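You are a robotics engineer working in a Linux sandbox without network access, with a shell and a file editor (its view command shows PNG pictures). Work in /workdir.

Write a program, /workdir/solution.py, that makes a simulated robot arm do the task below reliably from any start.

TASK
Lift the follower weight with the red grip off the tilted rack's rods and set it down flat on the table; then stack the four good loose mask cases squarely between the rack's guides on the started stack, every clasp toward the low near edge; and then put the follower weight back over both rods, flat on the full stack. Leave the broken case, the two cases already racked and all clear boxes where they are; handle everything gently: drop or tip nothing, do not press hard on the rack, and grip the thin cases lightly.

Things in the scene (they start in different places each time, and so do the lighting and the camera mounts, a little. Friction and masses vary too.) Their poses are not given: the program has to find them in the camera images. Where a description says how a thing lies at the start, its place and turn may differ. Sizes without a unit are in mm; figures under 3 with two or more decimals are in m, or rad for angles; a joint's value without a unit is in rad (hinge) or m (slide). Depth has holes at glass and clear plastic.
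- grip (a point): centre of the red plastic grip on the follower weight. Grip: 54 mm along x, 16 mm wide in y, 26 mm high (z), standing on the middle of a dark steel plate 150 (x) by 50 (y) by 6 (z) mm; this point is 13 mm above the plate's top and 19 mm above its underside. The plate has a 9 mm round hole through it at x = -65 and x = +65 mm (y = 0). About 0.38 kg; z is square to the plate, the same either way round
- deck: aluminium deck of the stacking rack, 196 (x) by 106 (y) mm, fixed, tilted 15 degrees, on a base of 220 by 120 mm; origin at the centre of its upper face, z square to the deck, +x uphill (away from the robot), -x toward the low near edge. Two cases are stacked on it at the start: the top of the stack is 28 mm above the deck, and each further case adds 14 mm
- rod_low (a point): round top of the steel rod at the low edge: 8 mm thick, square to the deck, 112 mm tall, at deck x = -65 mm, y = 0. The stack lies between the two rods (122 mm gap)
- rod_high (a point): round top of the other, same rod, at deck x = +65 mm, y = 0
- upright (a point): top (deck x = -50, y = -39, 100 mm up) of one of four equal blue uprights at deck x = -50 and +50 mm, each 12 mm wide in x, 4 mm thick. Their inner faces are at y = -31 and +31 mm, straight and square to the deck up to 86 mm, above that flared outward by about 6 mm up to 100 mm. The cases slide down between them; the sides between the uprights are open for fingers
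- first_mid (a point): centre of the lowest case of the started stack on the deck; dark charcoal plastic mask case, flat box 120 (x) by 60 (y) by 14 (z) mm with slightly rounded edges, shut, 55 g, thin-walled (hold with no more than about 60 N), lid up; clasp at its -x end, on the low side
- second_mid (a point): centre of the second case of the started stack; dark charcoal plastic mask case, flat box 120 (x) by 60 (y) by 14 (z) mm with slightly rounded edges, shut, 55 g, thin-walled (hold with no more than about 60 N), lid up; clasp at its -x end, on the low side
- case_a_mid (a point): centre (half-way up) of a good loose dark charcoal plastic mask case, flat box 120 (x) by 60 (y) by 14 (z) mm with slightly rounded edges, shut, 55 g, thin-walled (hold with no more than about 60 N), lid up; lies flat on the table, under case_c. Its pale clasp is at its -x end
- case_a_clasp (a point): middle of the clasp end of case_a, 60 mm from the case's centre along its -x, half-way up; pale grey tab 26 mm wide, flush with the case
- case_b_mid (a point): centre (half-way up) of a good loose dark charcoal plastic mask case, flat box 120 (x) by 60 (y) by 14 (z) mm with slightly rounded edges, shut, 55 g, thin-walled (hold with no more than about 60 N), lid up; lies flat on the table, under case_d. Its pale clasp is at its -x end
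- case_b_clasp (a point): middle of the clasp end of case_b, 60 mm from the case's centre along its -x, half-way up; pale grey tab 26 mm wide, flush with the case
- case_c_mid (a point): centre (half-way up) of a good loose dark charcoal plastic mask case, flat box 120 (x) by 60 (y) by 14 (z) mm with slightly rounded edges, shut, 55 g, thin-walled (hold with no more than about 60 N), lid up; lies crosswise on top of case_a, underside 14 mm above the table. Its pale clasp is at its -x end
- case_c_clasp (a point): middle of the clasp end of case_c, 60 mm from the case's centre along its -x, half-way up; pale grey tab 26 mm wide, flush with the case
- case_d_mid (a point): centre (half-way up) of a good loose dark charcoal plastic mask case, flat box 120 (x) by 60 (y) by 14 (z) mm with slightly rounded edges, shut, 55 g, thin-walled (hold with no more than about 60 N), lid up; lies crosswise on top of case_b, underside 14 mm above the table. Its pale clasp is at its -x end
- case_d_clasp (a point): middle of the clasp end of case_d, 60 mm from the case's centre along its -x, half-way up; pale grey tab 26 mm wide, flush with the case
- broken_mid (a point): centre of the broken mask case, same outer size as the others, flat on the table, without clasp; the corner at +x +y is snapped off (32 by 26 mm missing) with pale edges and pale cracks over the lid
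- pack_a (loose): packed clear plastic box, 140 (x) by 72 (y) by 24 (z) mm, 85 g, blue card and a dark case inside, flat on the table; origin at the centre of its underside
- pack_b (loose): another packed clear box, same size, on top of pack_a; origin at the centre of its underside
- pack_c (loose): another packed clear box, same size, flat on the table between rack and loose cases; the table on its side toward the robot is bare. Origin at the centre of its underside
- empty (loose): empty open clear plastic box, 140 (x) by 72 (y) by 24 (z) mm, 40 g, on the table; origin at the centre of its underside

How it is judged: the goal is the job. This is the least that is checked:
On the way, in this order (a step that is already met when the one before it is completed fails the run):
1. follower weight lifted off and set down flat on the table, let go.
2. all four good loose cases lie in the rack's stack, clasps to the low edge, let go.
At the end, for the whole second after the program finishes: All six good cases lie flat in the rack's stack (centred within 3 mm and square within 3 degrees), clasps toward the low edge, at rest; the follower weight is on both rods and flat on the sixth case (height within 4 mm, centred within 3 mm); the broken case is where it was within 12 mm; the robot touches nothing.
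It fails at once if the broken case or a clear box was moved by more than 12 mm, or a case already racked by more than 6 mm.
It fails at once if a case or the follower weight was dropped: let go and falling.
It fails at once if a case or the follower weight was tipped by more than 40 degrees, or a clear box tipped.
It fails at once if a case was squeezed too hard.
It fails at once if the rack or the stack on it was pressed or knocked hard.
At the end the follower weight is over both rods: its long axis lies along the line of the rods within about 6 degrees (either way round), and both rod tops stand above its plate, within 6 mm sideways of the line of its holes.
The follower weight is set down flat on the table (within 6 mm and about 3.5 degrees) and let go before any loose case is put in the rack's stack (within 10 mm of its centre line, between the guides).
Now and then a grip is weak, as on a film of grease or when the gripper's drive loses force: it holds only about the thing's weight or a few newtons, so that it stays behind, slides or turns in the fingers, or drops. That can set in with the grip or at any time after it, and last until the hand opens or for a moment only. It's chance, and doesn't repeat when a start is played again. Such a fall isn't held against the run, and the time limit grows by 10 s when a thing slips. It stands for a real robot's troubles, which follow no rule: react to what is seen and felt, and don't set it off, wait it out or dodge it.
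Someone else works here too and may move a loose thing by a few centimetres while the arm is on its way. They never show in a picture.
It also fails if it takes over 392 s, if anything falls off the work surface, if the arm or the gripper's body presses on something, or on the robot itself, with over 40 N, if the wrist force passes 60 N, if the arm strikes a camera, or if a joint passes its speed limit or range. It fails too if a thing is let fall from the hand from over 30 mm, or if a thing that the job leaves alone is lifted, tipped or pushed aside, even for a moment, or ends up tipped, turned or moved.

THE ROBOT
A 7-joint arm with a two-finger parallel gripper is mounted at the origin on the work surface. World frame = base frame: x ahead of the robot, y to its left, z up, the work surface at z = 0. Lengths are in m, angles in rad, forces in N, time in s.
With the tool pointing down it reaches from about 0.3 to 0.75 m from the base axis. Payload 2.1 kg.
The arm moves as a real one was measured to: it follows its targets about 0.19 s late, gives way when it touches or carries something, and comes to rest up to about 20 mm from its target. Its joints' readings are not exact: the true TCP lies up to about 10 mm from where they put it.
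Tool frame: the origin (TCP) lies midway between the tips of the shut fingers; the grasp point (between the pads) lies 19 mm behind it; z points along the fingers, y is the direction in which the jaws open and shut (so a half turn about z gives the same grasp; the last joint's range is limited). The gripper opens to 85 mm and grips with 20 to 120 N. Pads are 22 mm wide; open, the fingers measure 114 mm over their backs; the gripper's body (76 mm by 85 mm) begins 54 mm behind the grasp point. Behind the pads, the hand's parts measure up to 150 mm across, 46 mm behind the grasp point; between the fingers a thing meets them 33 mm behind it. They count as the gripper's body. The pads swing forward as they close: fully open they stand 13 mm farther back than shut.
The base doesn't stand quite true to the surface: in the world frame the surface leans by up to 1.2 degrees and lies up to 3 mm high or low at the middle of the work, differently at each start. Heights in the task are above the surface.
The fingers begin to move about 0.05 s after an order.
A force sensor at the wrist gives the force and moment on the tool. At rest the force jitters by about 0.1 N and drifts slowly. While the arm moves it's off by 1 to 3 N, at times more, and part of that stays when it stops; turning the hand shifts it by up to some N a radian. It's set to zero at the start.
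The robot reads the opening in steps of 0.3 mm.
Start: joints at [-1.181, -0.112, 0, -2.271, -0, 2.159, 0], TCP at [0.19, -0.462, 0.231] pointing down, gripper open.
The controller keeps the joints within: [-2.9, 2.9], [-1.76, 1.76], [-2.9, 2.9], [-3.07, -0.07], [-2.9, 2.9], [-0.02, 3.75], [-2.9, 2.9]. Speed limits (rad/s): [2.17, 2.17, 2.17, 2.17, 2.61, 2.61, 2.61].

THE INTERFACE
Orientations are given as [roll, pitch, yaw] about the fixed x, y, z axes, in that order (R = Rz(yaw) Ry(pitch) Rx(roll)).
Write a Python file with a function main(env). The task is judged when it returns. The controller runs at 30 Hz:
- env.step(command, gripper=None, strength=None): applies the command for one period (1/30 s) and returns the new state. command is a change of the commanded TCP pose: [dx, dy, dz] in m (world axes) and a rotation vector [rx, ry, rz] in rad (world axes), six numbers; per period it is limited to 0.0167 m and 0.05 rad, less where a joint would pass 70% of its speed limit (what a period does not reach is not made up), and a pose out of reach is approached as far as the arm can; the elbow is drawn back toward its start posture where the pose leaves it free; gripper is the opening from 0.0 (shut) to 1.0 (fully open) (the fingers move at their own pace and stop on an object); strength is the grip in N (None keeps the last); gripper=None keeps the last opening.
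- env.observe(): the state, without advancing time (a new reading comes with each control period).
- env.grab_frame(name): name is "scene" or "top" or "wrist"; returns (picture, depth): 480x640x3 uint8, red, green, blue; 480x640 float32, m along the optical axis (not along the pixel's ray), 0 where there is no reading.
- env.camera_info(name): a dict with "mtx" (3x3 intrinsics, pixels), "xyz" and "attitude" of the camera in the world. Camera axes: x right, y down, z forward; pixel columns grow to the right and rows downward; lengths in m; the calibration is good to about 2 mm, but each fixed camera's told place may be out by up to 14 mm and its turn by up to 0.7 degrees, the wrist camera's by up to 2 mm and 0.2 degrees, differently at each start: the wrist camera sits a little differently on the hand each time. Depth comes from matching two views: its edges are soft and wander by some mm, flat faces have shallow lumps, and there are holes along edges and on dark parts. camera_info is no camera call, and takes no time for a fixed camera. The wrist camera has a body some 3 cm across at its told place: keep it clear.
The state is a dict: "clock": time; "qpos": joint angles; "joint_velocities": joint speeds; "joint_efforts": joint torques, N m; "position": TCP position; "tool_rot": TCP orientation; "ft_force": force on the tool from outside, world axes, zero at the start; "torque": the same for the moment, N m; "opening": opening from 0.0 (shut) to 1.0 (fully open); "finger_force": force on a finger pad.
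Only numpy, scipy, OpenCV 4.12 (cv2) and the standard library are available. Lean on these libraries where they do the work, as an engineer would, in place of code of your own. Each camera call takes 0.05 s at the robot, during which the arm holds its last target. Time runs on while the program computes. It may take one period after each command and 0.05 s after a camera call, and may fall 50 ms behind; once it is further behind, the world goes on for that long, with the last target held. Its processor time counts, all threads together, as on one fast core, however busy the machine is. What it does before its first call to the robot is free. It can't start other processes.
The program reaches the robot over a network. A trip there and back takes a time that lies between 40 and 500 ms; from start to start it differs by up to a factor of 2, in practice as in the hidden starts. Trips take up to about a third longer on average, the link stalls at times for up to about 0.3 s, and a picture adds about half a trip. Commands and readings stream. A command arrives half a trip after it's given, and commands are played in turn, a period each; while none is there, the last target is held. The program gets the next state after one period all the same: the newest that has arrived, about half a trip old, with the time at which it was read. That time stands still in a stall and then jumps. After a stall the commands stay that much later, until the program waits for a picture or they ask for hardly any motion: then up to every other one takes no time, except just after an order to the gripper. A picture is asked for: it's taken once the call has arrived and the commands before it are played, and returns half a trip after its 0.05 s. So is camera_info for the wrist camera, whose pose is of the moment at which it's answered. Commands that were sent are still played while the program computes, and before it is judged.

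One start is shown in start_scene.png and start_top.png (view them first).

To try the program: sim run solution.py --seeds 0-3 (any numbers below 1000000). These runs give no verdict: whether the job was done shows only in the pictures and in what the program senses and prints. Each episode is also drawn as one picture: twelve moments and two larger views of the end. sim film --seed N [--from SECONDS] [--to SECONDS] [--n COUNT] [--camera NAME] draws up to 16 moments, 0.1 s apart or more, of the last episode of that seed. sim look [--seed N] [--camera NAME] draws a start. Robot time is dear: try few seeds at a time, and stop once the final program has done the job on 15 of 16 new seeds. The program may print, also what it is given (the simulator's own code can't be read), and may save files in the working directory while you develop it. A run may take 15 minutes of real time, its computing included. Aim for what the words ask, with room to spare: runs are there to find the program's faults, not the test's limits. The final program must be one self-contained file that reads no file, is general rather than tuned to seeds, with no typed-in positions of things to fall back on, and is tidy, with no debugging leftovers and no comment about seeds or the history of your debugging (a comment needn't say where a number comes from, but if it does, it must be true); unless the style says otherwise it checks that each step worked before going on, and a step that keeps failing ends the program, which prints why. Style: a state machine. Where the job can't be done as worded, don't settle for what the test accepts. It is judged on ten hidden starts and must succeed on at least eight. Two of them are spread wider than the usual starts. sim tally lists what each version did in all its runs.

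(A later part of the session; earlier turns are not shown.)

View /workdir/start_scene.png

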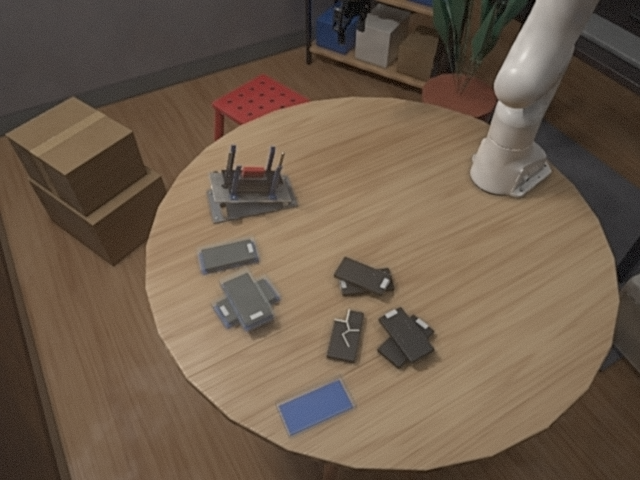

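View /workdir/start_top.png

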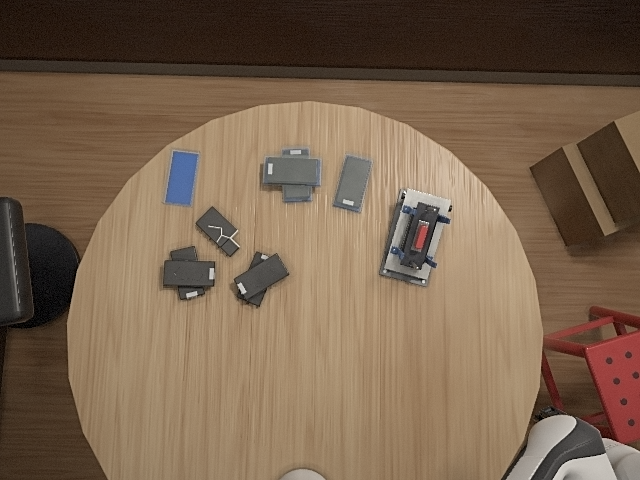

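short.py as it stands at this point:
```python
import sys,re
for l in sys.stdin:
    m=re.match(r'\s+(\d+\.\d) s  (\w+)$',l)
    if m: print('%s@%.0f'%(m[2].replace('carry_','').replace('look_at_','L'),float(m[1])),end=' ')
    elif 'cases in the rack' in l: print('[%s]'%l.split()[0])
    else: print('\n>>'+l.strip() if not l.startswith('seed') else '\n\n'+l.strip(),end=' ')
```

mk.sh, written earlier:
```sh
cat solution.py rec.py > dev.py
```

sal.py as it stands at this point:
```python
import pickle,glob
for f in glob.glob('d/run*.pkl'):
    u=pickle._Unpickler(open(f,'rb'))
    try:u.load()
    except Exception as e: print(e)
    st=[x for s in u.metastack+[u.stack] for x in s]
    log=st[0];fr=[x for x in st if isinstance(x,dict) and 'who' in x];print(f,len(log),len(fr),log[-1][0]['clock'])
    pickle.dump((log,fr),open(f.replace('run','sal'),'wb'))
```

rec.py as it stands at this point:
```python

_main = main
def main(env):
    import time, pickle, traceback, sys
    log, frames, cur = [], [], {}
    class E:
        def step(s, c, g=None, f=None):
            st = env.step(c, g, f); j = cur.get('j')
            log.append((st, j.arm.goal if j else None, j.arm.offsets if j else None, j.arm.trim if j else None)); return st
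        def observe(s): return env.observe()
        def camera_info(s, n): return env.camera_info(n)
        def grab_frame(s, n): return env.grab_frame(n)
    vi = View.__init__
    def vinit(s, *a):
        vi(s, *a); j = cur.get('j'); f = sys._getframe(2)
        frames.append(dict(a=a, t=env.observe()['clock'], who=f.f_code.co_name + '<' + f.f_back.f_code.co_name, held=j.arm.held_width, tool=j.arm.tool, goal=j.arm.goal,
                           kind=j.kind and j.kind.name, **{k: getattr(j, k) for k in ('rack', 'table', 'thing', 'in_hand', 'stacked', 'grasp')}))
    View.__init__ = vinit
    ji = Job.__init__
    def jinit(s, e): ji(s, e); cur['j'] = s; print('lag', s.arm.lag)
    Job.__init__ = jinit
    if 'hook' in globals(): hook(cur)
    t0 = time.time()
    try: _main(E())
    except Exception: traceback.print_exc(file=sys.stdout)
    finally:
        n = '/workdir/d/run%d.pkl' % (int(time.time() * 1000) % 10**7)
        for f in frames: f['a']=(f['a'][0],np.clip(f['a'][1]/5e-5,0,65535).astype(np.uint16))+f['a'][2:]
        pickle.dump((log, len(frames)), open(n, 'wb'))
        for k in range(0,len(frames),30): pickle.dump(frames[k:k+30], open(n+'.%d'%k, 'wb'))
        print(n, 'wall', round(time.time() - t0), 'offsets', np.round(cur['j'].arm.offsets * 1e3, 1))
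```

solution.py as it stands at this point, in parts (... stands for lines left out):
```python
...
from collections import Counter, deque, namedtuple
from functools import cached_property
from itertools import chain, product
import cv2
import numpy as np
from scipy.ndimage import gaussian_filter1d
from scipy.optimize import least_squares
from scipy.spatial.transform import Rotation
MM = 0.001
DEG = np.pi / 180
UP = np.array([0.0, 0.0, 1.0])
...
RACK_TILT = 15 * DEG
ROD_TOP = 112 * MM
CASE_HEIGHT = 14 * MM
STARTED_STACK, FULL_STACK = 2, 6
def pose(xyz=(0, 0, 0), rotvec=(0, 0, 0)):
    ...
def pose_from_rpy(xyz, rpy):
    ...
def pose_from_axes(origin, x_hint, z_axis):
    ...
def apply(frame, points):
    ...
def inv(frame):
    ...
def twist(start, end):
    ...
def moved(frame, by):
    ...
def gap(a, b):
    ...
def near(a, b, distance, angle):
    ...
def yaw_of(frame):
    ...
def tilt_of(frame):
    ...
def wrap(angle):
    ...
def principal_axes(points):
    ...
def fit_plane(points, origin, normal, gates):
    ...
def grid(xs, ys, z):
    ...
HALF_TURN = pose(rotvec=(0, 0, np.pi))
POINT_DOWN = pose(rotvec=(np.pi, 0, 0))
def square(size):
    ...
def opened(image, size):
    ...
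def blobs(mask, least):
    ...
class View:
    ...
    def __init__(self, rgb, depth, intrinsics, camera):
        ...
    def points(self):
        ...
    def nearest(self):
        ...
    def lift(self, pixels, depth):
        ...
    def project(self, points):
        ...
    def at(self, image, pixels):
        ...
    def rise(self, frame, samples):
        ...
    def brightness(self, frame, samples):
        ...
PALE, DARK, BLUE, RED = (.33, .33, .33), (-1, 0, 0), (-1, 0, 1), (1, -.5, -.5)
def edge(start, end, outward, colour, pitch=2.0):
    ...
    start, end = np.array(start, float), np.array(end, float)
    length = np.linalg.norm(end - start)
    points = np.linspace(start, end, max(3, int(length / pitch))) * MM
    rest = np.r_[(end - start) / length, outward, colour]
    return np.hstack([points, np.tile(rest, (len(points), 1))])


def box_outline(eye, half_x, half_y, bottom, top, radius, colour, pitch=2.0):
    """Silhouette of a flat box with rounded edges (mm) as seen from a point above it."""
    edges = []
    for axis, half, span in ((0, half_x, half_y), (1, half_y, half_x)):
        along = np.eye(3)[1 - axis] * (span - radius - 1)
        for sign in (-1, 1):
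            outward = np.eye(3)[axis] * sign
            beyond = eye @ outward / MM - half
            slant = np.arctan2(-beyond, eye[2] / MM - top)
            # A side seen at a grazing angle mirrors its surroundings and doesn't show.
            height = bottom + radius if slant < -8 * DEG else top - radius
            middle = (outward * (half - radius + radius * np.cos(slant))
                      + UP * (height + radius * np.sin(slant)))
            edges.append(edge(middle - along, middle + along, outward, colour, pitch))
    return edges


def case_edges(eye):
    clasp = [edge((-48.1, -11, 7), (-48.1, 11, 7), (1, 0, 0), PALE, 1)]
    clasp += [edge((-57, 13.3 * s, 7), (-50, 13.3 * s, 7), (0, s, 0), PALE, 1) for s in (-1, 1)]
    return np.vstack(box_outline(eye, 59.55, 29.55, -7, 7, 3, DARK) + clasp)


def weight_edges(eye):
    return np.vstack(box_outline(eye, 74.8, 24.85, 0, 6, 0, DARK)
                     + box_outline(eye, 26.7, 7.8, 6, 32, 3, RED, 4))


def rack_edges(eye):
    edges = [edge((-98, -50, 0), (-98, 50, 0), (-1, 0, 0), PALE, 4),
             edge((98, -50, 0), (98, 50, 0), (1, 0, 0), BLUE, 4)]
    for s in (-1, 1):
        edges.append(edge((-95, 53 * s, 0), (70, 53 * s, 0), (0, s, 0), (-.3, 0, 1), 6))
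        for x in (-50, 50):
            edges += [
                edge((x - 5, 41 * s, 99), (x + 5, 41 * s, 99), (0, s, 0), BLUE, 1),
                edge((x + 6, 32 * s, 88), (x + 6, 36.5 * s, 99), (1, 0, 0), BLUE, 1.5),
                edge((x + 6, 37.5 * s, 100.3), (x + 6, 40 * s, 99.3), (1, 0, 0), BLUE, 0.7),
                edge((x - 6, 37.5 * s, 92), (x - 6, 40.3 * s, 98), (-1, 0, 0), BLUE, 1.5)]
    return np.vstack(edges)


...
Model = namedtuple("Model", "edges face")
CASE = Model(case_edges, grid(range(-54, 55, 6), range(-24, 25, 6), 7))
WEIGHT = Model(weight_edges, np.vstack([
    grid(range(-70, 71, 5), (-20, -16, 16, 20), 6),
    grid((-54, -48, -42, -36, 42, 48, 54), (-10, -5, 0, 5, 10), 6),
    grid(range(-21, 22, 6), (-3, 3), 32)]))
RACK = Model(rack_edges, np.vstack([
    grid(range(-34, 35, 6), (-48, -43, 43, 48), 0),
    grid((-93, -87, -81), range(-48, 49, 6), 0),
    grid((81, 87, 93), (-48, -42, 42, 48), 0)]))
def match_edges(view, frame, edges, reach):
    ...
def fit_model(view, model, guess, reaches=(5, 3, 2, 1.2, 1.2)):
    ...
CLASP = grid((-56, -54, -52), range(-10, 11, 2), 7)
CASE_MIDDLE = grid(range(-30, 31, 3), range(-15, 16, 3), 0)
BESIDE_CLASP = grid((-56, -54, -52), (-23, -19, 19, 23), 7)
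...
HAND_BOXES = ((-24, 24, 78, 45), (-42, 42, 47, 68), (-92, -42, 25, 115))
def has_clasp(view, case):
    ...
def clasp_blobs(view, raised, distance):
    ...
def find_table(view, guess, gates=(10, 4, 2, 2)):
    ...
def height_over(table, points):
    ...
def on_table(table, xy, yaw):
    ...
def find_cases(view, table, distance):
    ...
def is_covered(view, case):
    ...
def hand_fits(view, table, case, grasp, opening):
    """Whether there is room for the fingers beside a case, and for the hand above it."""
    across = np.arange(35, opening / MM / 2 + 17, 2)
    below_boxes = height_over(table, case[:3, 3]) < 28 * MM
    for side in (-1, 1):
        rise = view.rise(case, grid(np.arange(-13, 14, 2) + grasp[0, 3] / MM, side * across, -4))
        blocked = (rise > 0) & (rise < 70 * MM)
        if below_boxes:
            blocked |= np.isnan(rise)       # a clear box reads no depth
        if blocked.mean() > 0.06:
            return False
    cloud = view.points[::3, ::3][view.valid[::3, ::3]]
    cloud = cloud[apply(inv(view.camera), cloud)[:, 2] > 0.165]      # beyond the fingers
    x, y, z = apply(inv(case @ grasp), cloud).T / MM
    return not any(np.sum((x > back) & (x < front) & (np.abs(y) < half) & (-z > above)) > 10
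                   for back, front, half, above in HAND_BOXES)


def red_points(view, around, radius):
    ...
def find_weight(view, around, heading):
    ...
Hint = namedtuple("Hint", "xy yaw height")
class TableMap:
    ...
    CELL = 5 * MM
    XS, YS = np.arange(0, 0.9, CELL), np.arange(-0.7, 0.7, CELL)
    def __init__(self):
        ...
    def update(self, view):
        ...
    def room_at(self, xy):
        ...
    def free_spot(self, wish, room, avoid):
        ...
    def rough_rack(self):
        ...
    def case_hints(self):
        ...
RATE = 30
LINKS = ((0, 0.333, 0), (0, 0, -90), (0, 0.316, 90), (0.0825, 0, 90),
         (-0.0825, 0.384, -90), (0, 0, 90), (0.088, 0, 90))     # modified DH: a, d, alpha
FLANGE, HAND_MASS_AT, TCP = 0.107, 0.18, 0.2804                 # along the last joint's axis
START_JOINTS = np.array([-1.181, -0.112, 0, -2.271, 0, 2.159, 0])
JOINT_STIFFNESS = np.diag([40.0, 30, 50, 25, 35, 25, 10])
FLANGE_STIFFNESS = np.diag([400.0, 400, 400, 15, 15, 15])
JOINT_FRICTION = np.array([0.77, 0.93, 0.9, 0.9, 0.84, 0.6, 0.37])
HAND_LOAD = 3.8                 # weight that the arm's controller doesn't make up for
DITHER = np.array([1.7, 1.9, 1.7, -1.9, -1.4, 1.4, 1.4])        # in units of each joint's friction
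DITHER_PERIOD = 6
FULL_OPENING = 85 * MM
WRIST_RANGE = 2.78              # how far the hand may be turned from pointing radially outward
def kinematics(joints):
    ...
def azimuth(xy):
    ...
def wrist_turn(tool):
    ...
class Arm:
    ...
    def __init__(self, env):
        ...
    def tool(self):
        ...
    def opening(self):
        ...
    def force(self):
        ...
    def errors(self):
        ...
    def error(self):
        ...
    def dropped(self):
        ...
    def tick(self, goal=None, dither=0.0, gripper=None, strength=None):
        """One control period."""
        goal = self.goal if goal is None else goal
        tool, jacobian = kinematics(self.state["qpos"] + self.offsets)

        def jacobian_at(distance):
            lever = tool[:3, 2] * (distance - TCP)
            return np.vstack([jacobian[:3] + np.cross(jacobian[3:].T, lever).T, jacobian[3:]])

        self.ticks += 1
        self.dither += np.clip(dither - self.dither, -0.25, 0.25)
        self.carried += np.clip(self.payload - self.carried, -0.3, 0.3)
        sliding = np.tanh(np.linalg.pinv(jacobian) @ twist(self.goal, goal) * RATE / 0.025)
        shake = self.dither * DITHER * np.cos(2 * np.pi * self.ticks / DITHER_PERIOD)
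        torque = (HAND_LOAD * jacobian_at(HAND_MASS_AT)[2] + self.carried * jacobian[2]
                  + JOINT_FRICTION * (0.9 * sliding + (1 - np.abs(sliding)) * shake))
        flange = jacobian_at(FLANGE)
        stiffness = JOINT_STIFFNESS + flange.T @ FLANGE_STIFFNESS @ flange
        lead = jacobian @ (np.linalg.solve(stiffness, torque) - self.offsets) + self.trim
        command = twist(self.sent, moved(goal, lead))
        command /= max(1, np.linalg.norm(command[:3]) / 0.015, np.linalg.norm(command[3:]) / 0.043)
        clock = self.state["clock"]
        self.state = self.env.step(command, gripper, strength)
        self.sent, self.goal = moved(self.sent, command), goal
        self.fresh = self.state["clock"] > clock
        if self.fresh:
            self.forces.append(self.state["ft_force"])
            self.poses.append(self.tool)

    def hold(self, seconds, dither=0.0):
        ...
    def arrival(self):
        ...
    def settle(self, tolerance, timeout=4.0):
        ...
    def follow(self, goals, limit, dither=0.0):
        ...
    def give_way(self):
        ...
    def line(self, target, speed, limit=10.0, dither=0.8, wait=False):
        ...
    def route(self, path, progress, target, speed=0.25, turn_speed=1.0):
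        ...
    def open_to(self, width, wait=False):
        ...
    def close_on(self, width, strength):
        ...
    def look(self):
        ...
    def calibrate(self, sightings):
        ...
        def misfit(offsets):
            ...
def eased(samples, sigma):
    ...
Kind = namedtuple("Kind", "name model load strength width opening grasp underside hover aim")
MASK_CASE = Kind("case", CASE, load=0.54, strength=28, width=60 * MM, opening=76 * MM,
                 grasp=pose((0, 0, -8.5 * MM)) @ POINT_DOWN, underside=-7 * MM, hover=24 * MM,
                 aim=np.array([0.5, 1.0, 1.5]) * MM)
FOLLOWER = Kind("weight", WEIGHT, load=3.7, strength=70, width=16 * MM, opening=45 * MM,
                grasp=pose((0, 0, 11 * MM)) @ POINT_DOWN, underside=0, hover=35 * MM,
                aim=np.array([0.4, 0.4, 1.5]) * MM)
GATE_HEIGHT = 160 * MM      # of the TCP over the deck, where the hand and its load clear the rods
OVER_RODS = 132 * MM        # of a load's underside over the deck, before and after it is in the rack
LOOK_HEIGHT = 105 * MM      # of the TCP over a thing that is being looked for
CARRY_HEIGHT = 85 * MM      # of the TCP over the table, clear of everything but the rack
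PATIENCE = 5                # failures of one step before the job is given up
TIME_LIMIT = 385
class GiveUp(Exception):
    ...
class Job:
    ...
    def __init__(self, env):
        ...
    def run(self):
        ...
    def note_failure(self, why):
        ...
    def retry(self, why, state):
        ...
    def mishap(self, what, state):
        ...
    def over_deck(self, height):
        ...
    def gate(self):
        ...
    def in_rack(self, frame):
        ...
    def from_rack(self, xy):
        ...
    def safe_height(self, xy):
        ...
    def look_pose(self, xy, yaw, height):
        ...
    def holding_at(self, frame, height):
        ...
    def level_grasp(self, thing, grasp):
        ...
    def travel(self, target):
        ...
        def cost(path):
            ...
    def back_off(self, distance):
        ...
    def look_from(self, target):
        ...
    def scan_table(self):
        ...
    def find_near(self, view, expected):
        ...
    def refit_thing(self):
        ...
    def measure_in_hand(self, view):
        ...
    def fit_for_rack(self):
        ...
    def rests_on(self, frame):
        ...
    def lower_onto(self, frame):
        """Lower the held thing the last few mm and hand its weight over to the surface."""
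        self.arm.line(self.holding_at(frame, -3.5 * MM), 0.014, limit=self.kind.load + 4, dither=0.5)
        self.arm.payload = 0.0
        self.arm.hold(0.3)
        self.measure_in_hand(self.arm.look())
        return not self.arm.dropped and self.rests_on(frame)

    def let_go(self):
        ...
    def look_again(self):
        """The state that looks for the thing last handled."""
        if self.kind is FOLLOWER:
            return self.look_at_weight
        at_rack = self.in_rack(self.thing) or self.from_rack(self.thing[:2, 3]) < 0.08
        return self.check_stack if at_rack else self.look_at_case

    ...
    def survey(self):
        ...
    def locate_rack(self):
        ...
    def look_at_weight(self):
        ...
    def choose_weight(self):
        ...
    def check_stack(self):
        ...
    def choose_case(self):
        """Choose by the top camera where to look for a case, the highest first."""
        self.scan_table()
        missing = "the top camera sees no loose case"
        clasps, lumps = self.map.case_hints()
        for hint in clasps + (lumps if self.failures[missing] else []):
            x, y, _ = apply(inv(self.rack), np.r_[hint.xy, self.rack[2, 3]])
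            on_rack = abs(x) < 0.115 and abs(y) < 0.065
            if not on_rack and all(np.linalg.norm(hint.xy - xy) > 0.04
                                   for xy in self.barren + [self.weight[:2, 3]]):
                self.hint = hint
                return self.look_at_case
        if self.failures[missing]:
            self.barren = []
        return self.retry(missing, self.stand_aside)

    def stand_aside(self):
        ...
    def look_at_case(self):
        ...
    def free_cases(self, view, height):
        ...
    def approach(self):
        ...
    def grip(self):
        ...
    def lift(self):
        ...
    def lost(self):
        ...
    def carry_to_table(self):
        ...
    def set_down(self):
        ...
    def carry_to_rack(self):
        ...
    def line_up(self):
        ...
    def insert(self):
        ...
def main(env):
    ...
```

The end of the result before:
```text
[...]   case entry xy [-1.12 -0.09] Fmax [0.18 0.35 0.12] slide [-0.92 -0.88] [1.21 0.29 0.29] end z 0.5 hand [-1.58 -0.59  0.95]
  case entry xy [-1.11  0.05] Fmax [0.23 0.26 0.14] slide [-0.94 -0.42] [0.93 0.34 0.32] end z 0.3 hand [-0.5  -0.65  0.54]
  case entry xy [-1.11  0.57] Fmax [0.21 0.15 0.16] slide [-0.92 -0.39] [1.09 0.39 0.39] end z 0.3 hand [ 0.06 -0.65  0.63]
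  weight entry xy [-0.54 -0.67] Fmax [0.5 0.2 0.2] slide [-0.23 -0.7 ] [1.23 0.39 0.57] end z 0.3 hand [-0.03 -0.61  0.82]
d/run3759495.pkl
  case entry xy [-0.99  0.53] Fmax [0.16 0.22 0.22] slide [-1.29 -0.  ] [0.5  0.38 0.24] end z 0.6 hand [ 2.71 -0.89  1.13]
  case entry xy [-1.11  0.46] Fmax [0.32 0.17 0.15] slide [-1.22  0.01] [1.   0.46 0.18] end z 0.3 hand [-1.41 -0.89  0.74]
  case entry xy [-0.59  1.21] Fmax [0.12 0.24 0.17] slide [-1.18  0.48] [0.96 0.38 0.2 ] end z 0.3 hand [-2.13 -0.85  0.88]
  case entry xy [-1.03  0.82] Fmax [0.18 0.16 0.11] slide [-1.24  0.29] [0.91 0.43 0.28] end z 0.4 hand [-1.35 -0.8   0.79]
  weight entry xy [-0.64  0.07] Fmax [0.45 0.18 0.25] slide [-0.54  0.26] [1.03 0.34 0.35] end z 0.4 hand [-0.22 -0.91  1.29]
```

```bash
cd /workdir; cat > t5.py <<'E'
exec(open('solution.py').read());exec(open('dbg.py').read())
import sys
for n in glob.glob('d/run*.pkl'):
  log,fr=load(n)
  for f in fr:
    if 'look_at_case' in f['who']:
        v=View(*f['a']);tb=find_table(v,f['table'])
        for c in find_cases(v,tb,v.camera[2,3]-.02):
            if is_covered(v,c):continue
            cloud=v.points[::3,::3][v.valid[::3,::3]];cloud=cloud[apply(inv(v.camera),cloud)[:,2]>.165];x,y,z=apply(inv(c@MASK_CASE.grasp),cloud).T/MM
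            r=[v.rise(c,grid(np.arange(-13,14,2),s*np.arange(35,55,2),-4)) for s in(-1,1)]
            print(n[-8:],f['t'],hand_fits(v,tb,c,MASK_CASE.grasp,.076),[int(np.sum((x>b)&(x<fr_)&(abs(y)<h)&(-z>a))) for b,fr_,h,a in HAND_BOXES],[(round(np.mean(k>0),2),round(np.isnan(k).mean(),2),round(np.nanmax(k)*1e3,1)) for k in r])
E
python3 t5.py | sed 's/np.float64//g'
```

```text
8196.pkl 34.2 True [6, 1, 0] [((0.0), (0.0), (-16.8)), ((0.0), (0.0), (-16.8))]
8196.pkl 63.3583 True [7, 2, 0] [((0.0), (0.0), (-2.5)), ((0.0), (0.03), (-1.4))]
8196.pkl 92.3583 True [10, 4, 0] [((0.0), (0.0), (-2.3)), ((0.0), (0.0), (-2.6))]
8196.pkl 120.5083 False [15, 2, 0] [((0.0), (0.0), (-2.6)), ((0.0), (0.0), (-2.7))]
8196.pkl 139.5 True [6, 0, 0] [((0.0), (0.0), (-2.6)), ((0.0), (0.0), (-2.7))]
8807.pkl 34.975 True [7, 0, 0] [((0.0), (0.0), (-2.5)), ((0.0), (0.0), (-2.7))]
8807.pkl 64.9167 True [4, 3, 0] [((0.0), (0.0), (-4.2)), ((0.0), (0.0), (-5.7))]
8807.pkl 92.3333 True [7, 2, 0] [((0.0), (0.0), (-2.4)), ((0.0), (0.0), (-2.3))]
8807.pkl 102.7667 True [5, 0, 0] [((0.0), (0.0), (-2.5)), ((0.0), (0.0), (-2.3))]
8807.pkl 133.5167 True [8, 3, 0] [((0.0), (0.0), (-2.3)), ((0.0), (0.0), (-2.4))]
9495.pkl 46.2917 True [9, 1, 0] [((0.0), (0.0), (-16.9)), ((0.0), (0.0), (-2.7))]
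9495.pkl 74.375 True [8, 0, 0] [((0.0), (0.0), (-2.5)), ((0.0), (0.0), (-2.6))]
9495.pkl 101.9333 True [6, 1, 0] [((0.0), (0.0), (-2.3)), ((0.0), (0.0), (-2.4))]
9495.pkl 129.2917 True [5, 0, 0] [((0.0), (0.0), (-2.4)), ((0.0), (0.0), (-2.7))]
9771.pkl 34.2167 True [8, 0, 0] [((0.0), (0.0), (-2.6)), ((0.0), (0.0), (-3.5))]
9771.pkl 61.2333 True [8, 0, 0] [((0.0), (0.0), (-16.7)), ((0.0), (0.0), (-3.3))]
9771.pkl 88.55 True [5, 0, 0] [((0.0), (0.0), (-2.5)), ((0.0), (0.0), (-2.6))]
9771.pkl 114.925 True [3, 0, 0] [((0.0), (0.0), (-2.3)), ((0.0), (0.0), (-2.5))]
```

```bash
cd /workdir; cat > ed.py <<'E'
s=open('solution.py').read()
def rep(a,b):
    global s
    assert s.count(a)==1,(s.count(a),a)
    s=s.replace(a,b)
def between(a,b,new):
    global s
    i=s.index(a);j=s.index(b,i);s=s[:i]+new+s[j:]
def save(): open('solution.py','w').write(s)
E
python3 - <<'E'
exec(open('ed.py').read())
rep("""    cloud = view.points[::3, ::3][view.valid[::3, ::3]]
    cloud = cloud[apply(inv(view.camera), cloud)[:, 2] > 0.165]      # beyond the fingers
""","""    beyond_fingers = view.valid & (cv2.erode(view.nearest, square(15)) > 0.155)
    cloud = view.points[::3, ::3][beyond_fingers[::3, ::3]]
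""")
rep("side * across, -4))","side * across, -3))")
rep('''def box_outline(eye, half_x, half_y, bottom, top, radius, colour, pitch=2.0):
    """Silhouette of a flat box with rounded edges (mm) as seen from a point above it."""
''','''def box_outline(eye, half_x, half_y, bottom, top, radius, colour, grazing=8 * DEG):
    """Silhouette of a flat box with rounded edges (mm) as seen from a point above it.

    A side seen at less than the grazing angle mirrors its surroundings and doesn't show.
    """
''')
rep("            # A side seen at a grazing angle mirrors its surroundings and doesn't show.\n","")
rep("slant < -8 * DEG","slant < -grazing")
rep("outward, colour, pitch))\n    return edges","outward, colour))\n    return np.vstack(edges)")
rep("np.vstack(box_outline(eye, 59.55, 29.55, -7, 7, 3, DARK) + clasp)","np.vstack([box_outline(eye, 59.55, 29.55, -7, 7, 3, DARK, 18 * DEG)] + clasp)")
between("def weight_edges","def rack_edges",'''def weight_edges(eye):
    plate = box_outline(eye, 74.8, 24.9, 0, 6, 0, DARK)
    # On the stack, the middle of the plate's sides is easily mistaken for the case under it.
    kept = (np.abs(plate[:, 0]) > 61 * MM) | (np.arange(len(plate)) % 4 == 0)
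    return np.vstack([plate[kept], box_outline(eye, 26.8, 7.8, 6, 32, 3, RED)])


''')
rep("* RATE / 0.025)","* RATE / 0.01)")
rep("(0.9 * sliding","(0.95 * sliding")
rep("-8.5 * MM","-9.2 * MM")
rep("-3.5 * MM), 0.014","-3.5 * MM), 0.011")
save()
s=open('rec.py').read()
s=s.replace("            st = env.step(c, g, f); j = cur.get('j')","            j = cur.get('j')\n            if 'inject' in globals(): g = inject(j, g)\n            st = env.step(c, g, f)")
open('rec.py','w').write(s)
E
cat > inj.py <<'E'

import builtins
_I = dict(state=None, n=0, seen=Counter(), until=0)
def print(*a, **k):
    builtins.print(*a, **k)
    if len(a) == 1 and ' s  ' in str(a[0]): _I.update(state=a[0].split()[-1], n=0)
def inject(j, g):
    if j is None or j.kind is None: return g
    key = (_I['state'], j.kind.name); _I['n'] += 1
    if _I['n'] == 1: _I['seen'][key] += 1
    if (*key, _I['seen'][key], _I['n']) in PLAN:
        builtins.print('INJECT', key, j.arm.state['clock']); _I['until'] = 9; _I['w'] = (j.kind.width + .006) / .085
    if _I['until']:
        _I['until'] -= 1
        return _I['w'] if _I['until'] else 0.0
    return g
E
cat > t6.py <<'E'
exec(open('solution.py').read());exec(open('dbg.py').read())
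for n in glob.glob('d/run*.pkl'):
  log,fr=load(n)
  for f in fr:
    if f['kind']=='weight':
        v=View(*f['a'])
        if f['held'] or 'refit' in f['who']:
            g=f['tool']@f['in_hand'] if f['held'] else f['thing'];T=fit_model(v,WEIGHT,g)
        else: T=find_weight(v,f['tool'][:3,3],np.array([1,0,0]));g=T
        W=find_weight(v,f['tool'][:3,3],g[:3,0])
        print(f['t'],f['who'],'FAIL' if T is None else twist(g,T)[:3]*1e3,'FAIL' if W is None else twist(T,W)[:3]*1e3, show(inv(f['rack'])@T) if np.linalg.norm((inv(f['rack'])@T)[:2,3])<.02 else '')
E
python3 t5.py | cut -c1-40|grep -v "0, 0, 0"; python3 t6.py
mkdir -p old; mv d/run* d/sal* old/
sh mk.sh
(cat dev.py inj.py; echo "PLAN=[('carry_to_rack','case',1,50),('line_up','case',2,5),('carry_to_table','weight',1,40)]") > devA.py
(cat dev.py inj.py; echo "PLAN=[('carry_to_rack','case',1,80),('insert','case',2,3),('line_up','weight',1,5)]") > devB.py
(sim run devA.py --seeds 6-7 > oA.txt &  sim run devB.py --seeds 8-9 > oB.txt; wait); cat oA.txt oB.txt | python3 short.py
```

```text
8196.pkl 34.2 True [6, 1, 0] [(np.float6
8196.pkl 63.3583 True [7, 2, 0] [(np.flo
8196.pkl 92.3583 True [10, 4, 0] [(np.fl
8196.pkl 120.5083 True [15, 2, 0] [(np.f
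8196.pkl 139.5 True [6, 0, 0] [(np.float
8807.pkl 34.975 True [7, 0, 0] [(np.floa
8807.pkl 64.9167 True [4, 3, 0] [(np.flo
8807.pkl 92.3333 True [7, 2, 0] [(np.flo
8807.pkl 102.7667 True [5, 0, 0] [(np.fl
8807.pkl 133.5167 True [8, 3, 0] [(np.fl
9495.pkl 46.2917 True [9, 1, 0] [(np.flo
9495.pkl 74.375 True [8, 0, 0] [(np.floa
9495.pkl 101.9333 True [6, 1, 0] [(np.fl
9495.pkl 129.2917 True [5, 0, 0] [(np.fl
9771.pkl 34.2167 True [8, 0, 0] [(np.flo
9771.pkl 61.2333 True [8, 0, 0] [(np.flo
9771.pkl 88.55 True [5, 0, 0] [(np.float
9771.pkl 114.925 True [3, 0, 0] [(np.flo
9.3083 refit_thing<approach [0.03 0.3  0.14] [ 0.  0. -0.] p [-0.55  0.47 28.27] rpy [-0.08 -0.12 -0.  ]
12.7167 refit_thing<approach [-0.13 -0.07 -0.04] [-0. -0. -0.] p [-0.68  0.57 28.24] rpy [-0.18  0.01  0.13]
17.575 lift<run [ 0.54  0.6  -1.01] [-12.35   2.81  -3.76] p [  3.5   -0.87 131.5 ] rpy [-0.09 -0.33  0.05]
21.1333 set_down<run [ 0.06 -0.04  0.1 ] [ 0.  0. -0.] 
24.1083 lower_onto<set_down [ 0.05  0.1  -0.03] [0. 0. 0.] 
27.1917 look_from<look_at_weight [0. 0. 0.] [0. 0. 0.] 
164.8917 look_from<look_at_weight [0. 0. 0.] [0. 0. 0.] 
167.3667 refit_thing<approach [0.15 0.23 0.07] [-0. -0.  0.] 
170.4 refit_thing<approach [-0.1   0.14 -0.07] [-0. -0.  0.] 
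172.6833 lift<run [ 0.59  0.51 -0.92] [-0. -0.  0.] 
175.8667 line_up<run [-0.06  0.02 -0.07] [-10.38   2.46  -3.01] p [ -1.96  -0.14 132.02] rpy [-0.2   0.13 -0.17]
182.5333 lower_onto<insert [0.12 0.09 0.03] FAIL p [-0.4  -0.07 84.34] rpy [-0.03 -0.07  0.12]
185.5833 look_from<look_at_weight [0. 0. 0.] [0. 0. 0.] p [-0.62 -0.07 84.26] rpy [-0.11 -0.12 -0.02]
9.9833 refit_thing<approach [-0.5  -1.02  0.16] [-0.  0. -0.] p [-0.42 -1.05 28.26] rpy [ 0.08 -0.01 -0.04]
13.2083 refit_thing<approach [-0.08 -0.2   0.13] [-0. -0. -0.] p [-0.36 -1.26 28.36] rpy [ 0.12 -0.05 -0.09]
17.825 lift<run [ 0.94  0.17 -0.67] [-0. -0.  0.] p [  3.91  -0.82 129.8 ] rpy [-0.15 -0.23  0.13]
21.625 set_down<run [0.04 0.05 0.09] [-0. -0.  0.] 
24.5583 lower_onto<set_down [-0.08 -0.04 -0.05] [0. 0. 0.] 
27.675 look_from<look_at_weight [0. 0. 0.] [0. 0. 0.] 
158.8833 look_from<look_at_weight [0. 0. 0.] [0. 0. 0.] 
161.1917 refit_thing<approach [-0.88 -0.76  0.11] [0. 0. 0.] 
163.925 refit_thing<approach [-0.6  -0.6   0.08] [0. 0. 0.] 
166.1833 lift<run [ 0.3   0.48 -0.76] [-0.  0.  0.] 
169.5667 line_up<run [ 0.09 -0.01 -0.05] [ 0. -0. -0.] p [ -1.68  -0.96 131.35] rpy [-0.04  0.14  0.12]
176.7583 lower_onto<insert [0.09 0.22 0.02] [-0. -0.  0.] p [-0.14 -0.35 84.26] rpy [ 0.07 -0.12  0.17]
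179.7917 look_from<look_at_weight [0. 0. 0.] [0. 0. 0.] p [-0.5  -0.07 84.1 ] rpy [ 0.16  0.02 -0.07]
9.5417 refit_thing<approach [0.17 0.56 0.18] [ 0.  0. -0.] p [-0.85  0.42 28.32] rpy [-0.05 -0.02  0.09]
13.0833 refit_thing<approach [0.   0.1  0.12] [0. 0. 0.] p [-0.86  0.6  28.43] rpy [-0.01  0.01  0.1 ]
18.7417 look_from<look_at_weight [0. 0. 0.] [0. 0. 0.] p [-0.61  0.27 28.11] rpy [-0.26  0.    0.06]
21.1833 refit_thing<approach [0.11 0.38 0.24] [-0. -0. -0.] p [-0.64  0.75 28.32] rpy [-0.05 -0.03  0.09]
24.1917 refit_thing<approach [-0.14  0.09  0.09] [-0.  0. -0.] p [-0.78  0.88 28.43] rpy [-0.    0.02  0.09]
28.9333 lift<run [ 0.97  0.53 -0.6 ] [-0. -0. -0.] p [  3.81   0.52 130.29] rpy [ 0.01 -0.26 -0.01]
32.7833 set_down<run [ 0.01 -0.    0.11] [-0. -0. -0.] 
35.75 lower_onto<set_down [0.   0.1  0.03] [-0. -0.  0.] 
38.9583 look_from<look_at_weight [0. 0. 0.] [0. 0. 0.] 
153.8083 look_from<look_at_weight [0. 0. 0.] [0. 0. 0.] 
156.1333 refit_thing<approach [0.51 0.63 0.24] [-0.  0.  0.] 
158.7417 refit_thing<approach [-0.04  0.11  0.05] [-0. -0.  0.] 
161.0 lift<run [ 0.41  0.95 -1.12] [0. 0. 0.] 
164.2917 line_up<run [ 1.25 -0.55 -6.05] [ 0.  0. -0.] p [ -2.23  -0.44 125.88] rpy [-0.06 -0.23  0.06]
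167.7917 set_down<run [-0.02  0.03  0.01] [-0. -0. -0.] 
170.7583 lower_onto<set_down [-0.06 -0.05  0.02] [0. 0. 0.] 
173.7417 look_from<look_at_weight [0. 0. 0.] [0. 0. 0.] 
176.0833 refit_thing<approach [0.51 0.45 0.18] [-0. -0.  0.] 
179.0417 refit_thing<approach [ 0.08  0.24 -0.01] [ 0. -0.  0.] 
181.2167 lift<run [ 0.58  0.89 -1.24] [0. 0. 0.] 
184.4 line_up<run [ 0.16  0.01 -0.03] [ 0. -0.  0.] p [ -0.95  -0.43 131.8 ] rpy [-0.1   0.24  0.  ]
192.5917 lower_onto<insert [ 0.04  0.24 -0.01] [-0.01 -0.02 -0.  ] p [-0.41  0.57 84.38] rpy [-0.04 -0.07  0.22]
195.4833 look_from<look_at_weight [0. 0. 0.] [0. 0. 0.] p [-0.71  0.07 84.18] rpy [-0.11 -0.    0.03]
9.7917 refit_thing<approach [0.   0.22 0.15] [ 0. -0.  0.] p [-0.73  0.11 28.27] rpy [-0.02  0.01 -0.03]
12.9 refit_thing<approach [-0.07  0.2   0.07] [0. 0. 0.] p [-0.85  0.26 28.35] rpy [-0.09  0.01 -0.05]
17.45 lift<run [ 1.36  0.8  -0.81] [-0.  0. -0.] p [  2.63   0.43 129.59] rpy [-0.29 -0.02  0.05]
21.2083 set_down<run [0.05 0.   0.17] [0. 0. 0.] 
24.1833 lower_onto<set_down [ 0.01  0.04 -0.04] [-0. -0. -0.] 
27.1833 look_from<look_at_weight [0. 0. 0.] [0. 0. 0.] 
140.7833 look_from<look_at_weight [0. 0. 0.] [0. 0. 0.] 
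143.0167 refit_thing<approach [-0.13 -0.1   0.09] [-0. -0.  0.] 
146.1333 refit_thing<approach [ 0.09  0.29 -0.05] [-0. -0. -0.] 
148.3083 lift<run [ 0.2   1.37 -0.82] [-0. -0.  0.] 
151.6833 line_up<run [ 0.07  0.07 -0.06] [-0.    0.    0.01] p [ -2.46  -0.75 130.59] rpy [-0.24  0.21  0.19]
159.3833 lower_onto<insert [0.11 0.27 0.04] [-0. -0. -0.] p [-0.33  0.25 84.42] rpy [ 0.11 -0.06  0.33]
162.3167 look_from<look_at_weight [0. 0. 0.] [0. 0. 0.] p [-0.6  -0.11 84.27] rpy [ 0.03  0.01 -0.04]


seed 6: ran (32.17 s, 0.13 s of it while the program computed) 
>>peaks (forces smoothed over 0.04 s; joint_speed as a share of its limit): {'wrist_N': 4.72, 'joint_speed': 0.27} 
>>printed: 
>>lag 13 survey@0 locate_rack@0 choose_weight@8 approach@8 grip@14 lift@14 to_table@18 
>>INJECT ('carry_to_table', 'weight') 19.6417 lost@20 
>>the weight slipped out of the fingers Lweight@21 
>>the weight isn't to be seen Lweight@24 
>>the weight isn't to be seen Lweight@25 
>>the weight isn't to be seen Lweight@27 
>>the weight isn't to be seen Lweight@29 
>>the weight isn't to be seen 
>>Stopped: the weight isn't to be seen, 5 times. 
>>/workdir/d/run3981933.pkl wall 86 offsets [ 0.  -0.6  0.4 -1.2 22.9 -9.8 -1.7] 

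seed 7: ran (32.94 s, 0.17 s of it while the program computed) 
>>peaks (forces smoothed over 0.04 s; joint_speed as a share of its limit): {'wrist_N': 5.63, 'joint_speed': 0.3} 
>>printed: 
>>lag 13 survey@0 locate_rack@0 choose_weight@8 approach@8 grip@14 lift@15 to_table@19 
>>INJECT ('carry_to_table', 'weight') 20.225 lost@21 
>>the weight slipped out of the fingers Lweight@22 
>>the weight isn't to be seen Lweight@24 
>>the weight isn't to be seen Lweight@26 
>>the weight isn't to be seen Lweight@28 
>>the weight isn't to be seen Lweight@30 
>>the weight isn't to be seen 
>>Stopped: the weight isn't to be seen, 5 times. 
>>/workdir/d/run3982865.pkl wall 88 offsets [ -0.    1.4  -1.4   1.5  12.9 -12.8   0.1] 

seed 6 drawn, picture: /workdir/pics/film_17_6.png 

seed 7 drawn, picture: /workdir/pics/film_17_7.png 
>>2 run 

seed 8: ran (115.37 s, 0.41 s of it while the program computed) 
>>peaks (forces smoothed over 0.04 s; joint_speed as a share of its limit): {'wrist_N': 5.63, 'joint_speed': 0.7} 
>>printed: 
>>lag 15 survey@0 locate_rack@0 choose_weight@8 approach@8 grip@13 lift@14 to_table@18 set_down@20 Lweight@26 check_stack@28 [2]
choose_case@31 Lcase@31 approach@34 grip@40 lift@41 to_table@42 set_down@45 Lcase@50 approach@55 grip@61 lift@62 to_rack@63 
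>>INJECT ('carry_to_rack', 'case') 65.9333 line_up@66 lost@67 
>>the case slipped out of the fingers check_stack@68 
>>a case lies askew in the rack approach@70 grip@76 lift@77 to_table@81 set_down@83 
>>the case didn't come to lie flat on the table to_table@88 set_down@89 
>>the case didn't come to lie flat on the table to_table@94 set_down@96 
>>the case didn't come to lie flat on the table to_table@101 set_down@102 
>>the case didn't come to lie flat on the table to_table@107 set_down@109 
>>the case didn't come to lie flat on the table 
>>Stopped: the case didn't come to lie flat on the table, 5 times. 
>>/workdir/d/run4233294.pkl wall 339 offsets [ 0.  -1.6  0.4 -4.6 18.8 -8.7  0.1] 

seed 9: stopped at 90.85 s: the arm or the gripper's body pressed on something with over 40 N (90.85 s, 0.28 s of it while the program computed) 
>>peaks (forces smoothed over 0.04 s; joint_speed as a share of its limit): {'wrist_N': 7.6, 'joint_speed': 0.69} 
>>printed: 
>>lag 13 survey@0 locate_rack@0 choose_weight@8 approach@8 grip@13 lift@14 to_table@18 set_down@21 Lweight@27 check_stack@29 [2]
choose_case@32 Lcase@32 approach@36 grip@41 lift@42 to_rack@44 
>>INJECT ('carry_to_rack', 'case') 46.2833 line_up@47 lost@48 
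>>the case slipped out of the fingers check_stack@49 
>>a case lies askew in the rack approach@51 grip@57 lift@58 to_table@63 set_down@65 
>>the case didn't come to lie flat on the table to_table@70 set_down@71 
>>the case didn't come to lie flat on the table to_table@76 set_down@78 
>>the case didn't come to lie flat on the table to_table@84 set_down@85 
>>the case didn't come to lie flat on the table to_table@90 
>>/workdir/d/run4167818.pkl wall 273 offsets [-0.   0.5  0.7 -1.8 23.  -3.2  1.7] 

seed 8 drawn, picture: /workdir/pics/film_19_8.png 

seed 9 drawn, picture: /workdir/pics/film_19_9.png 
>>2 run
```

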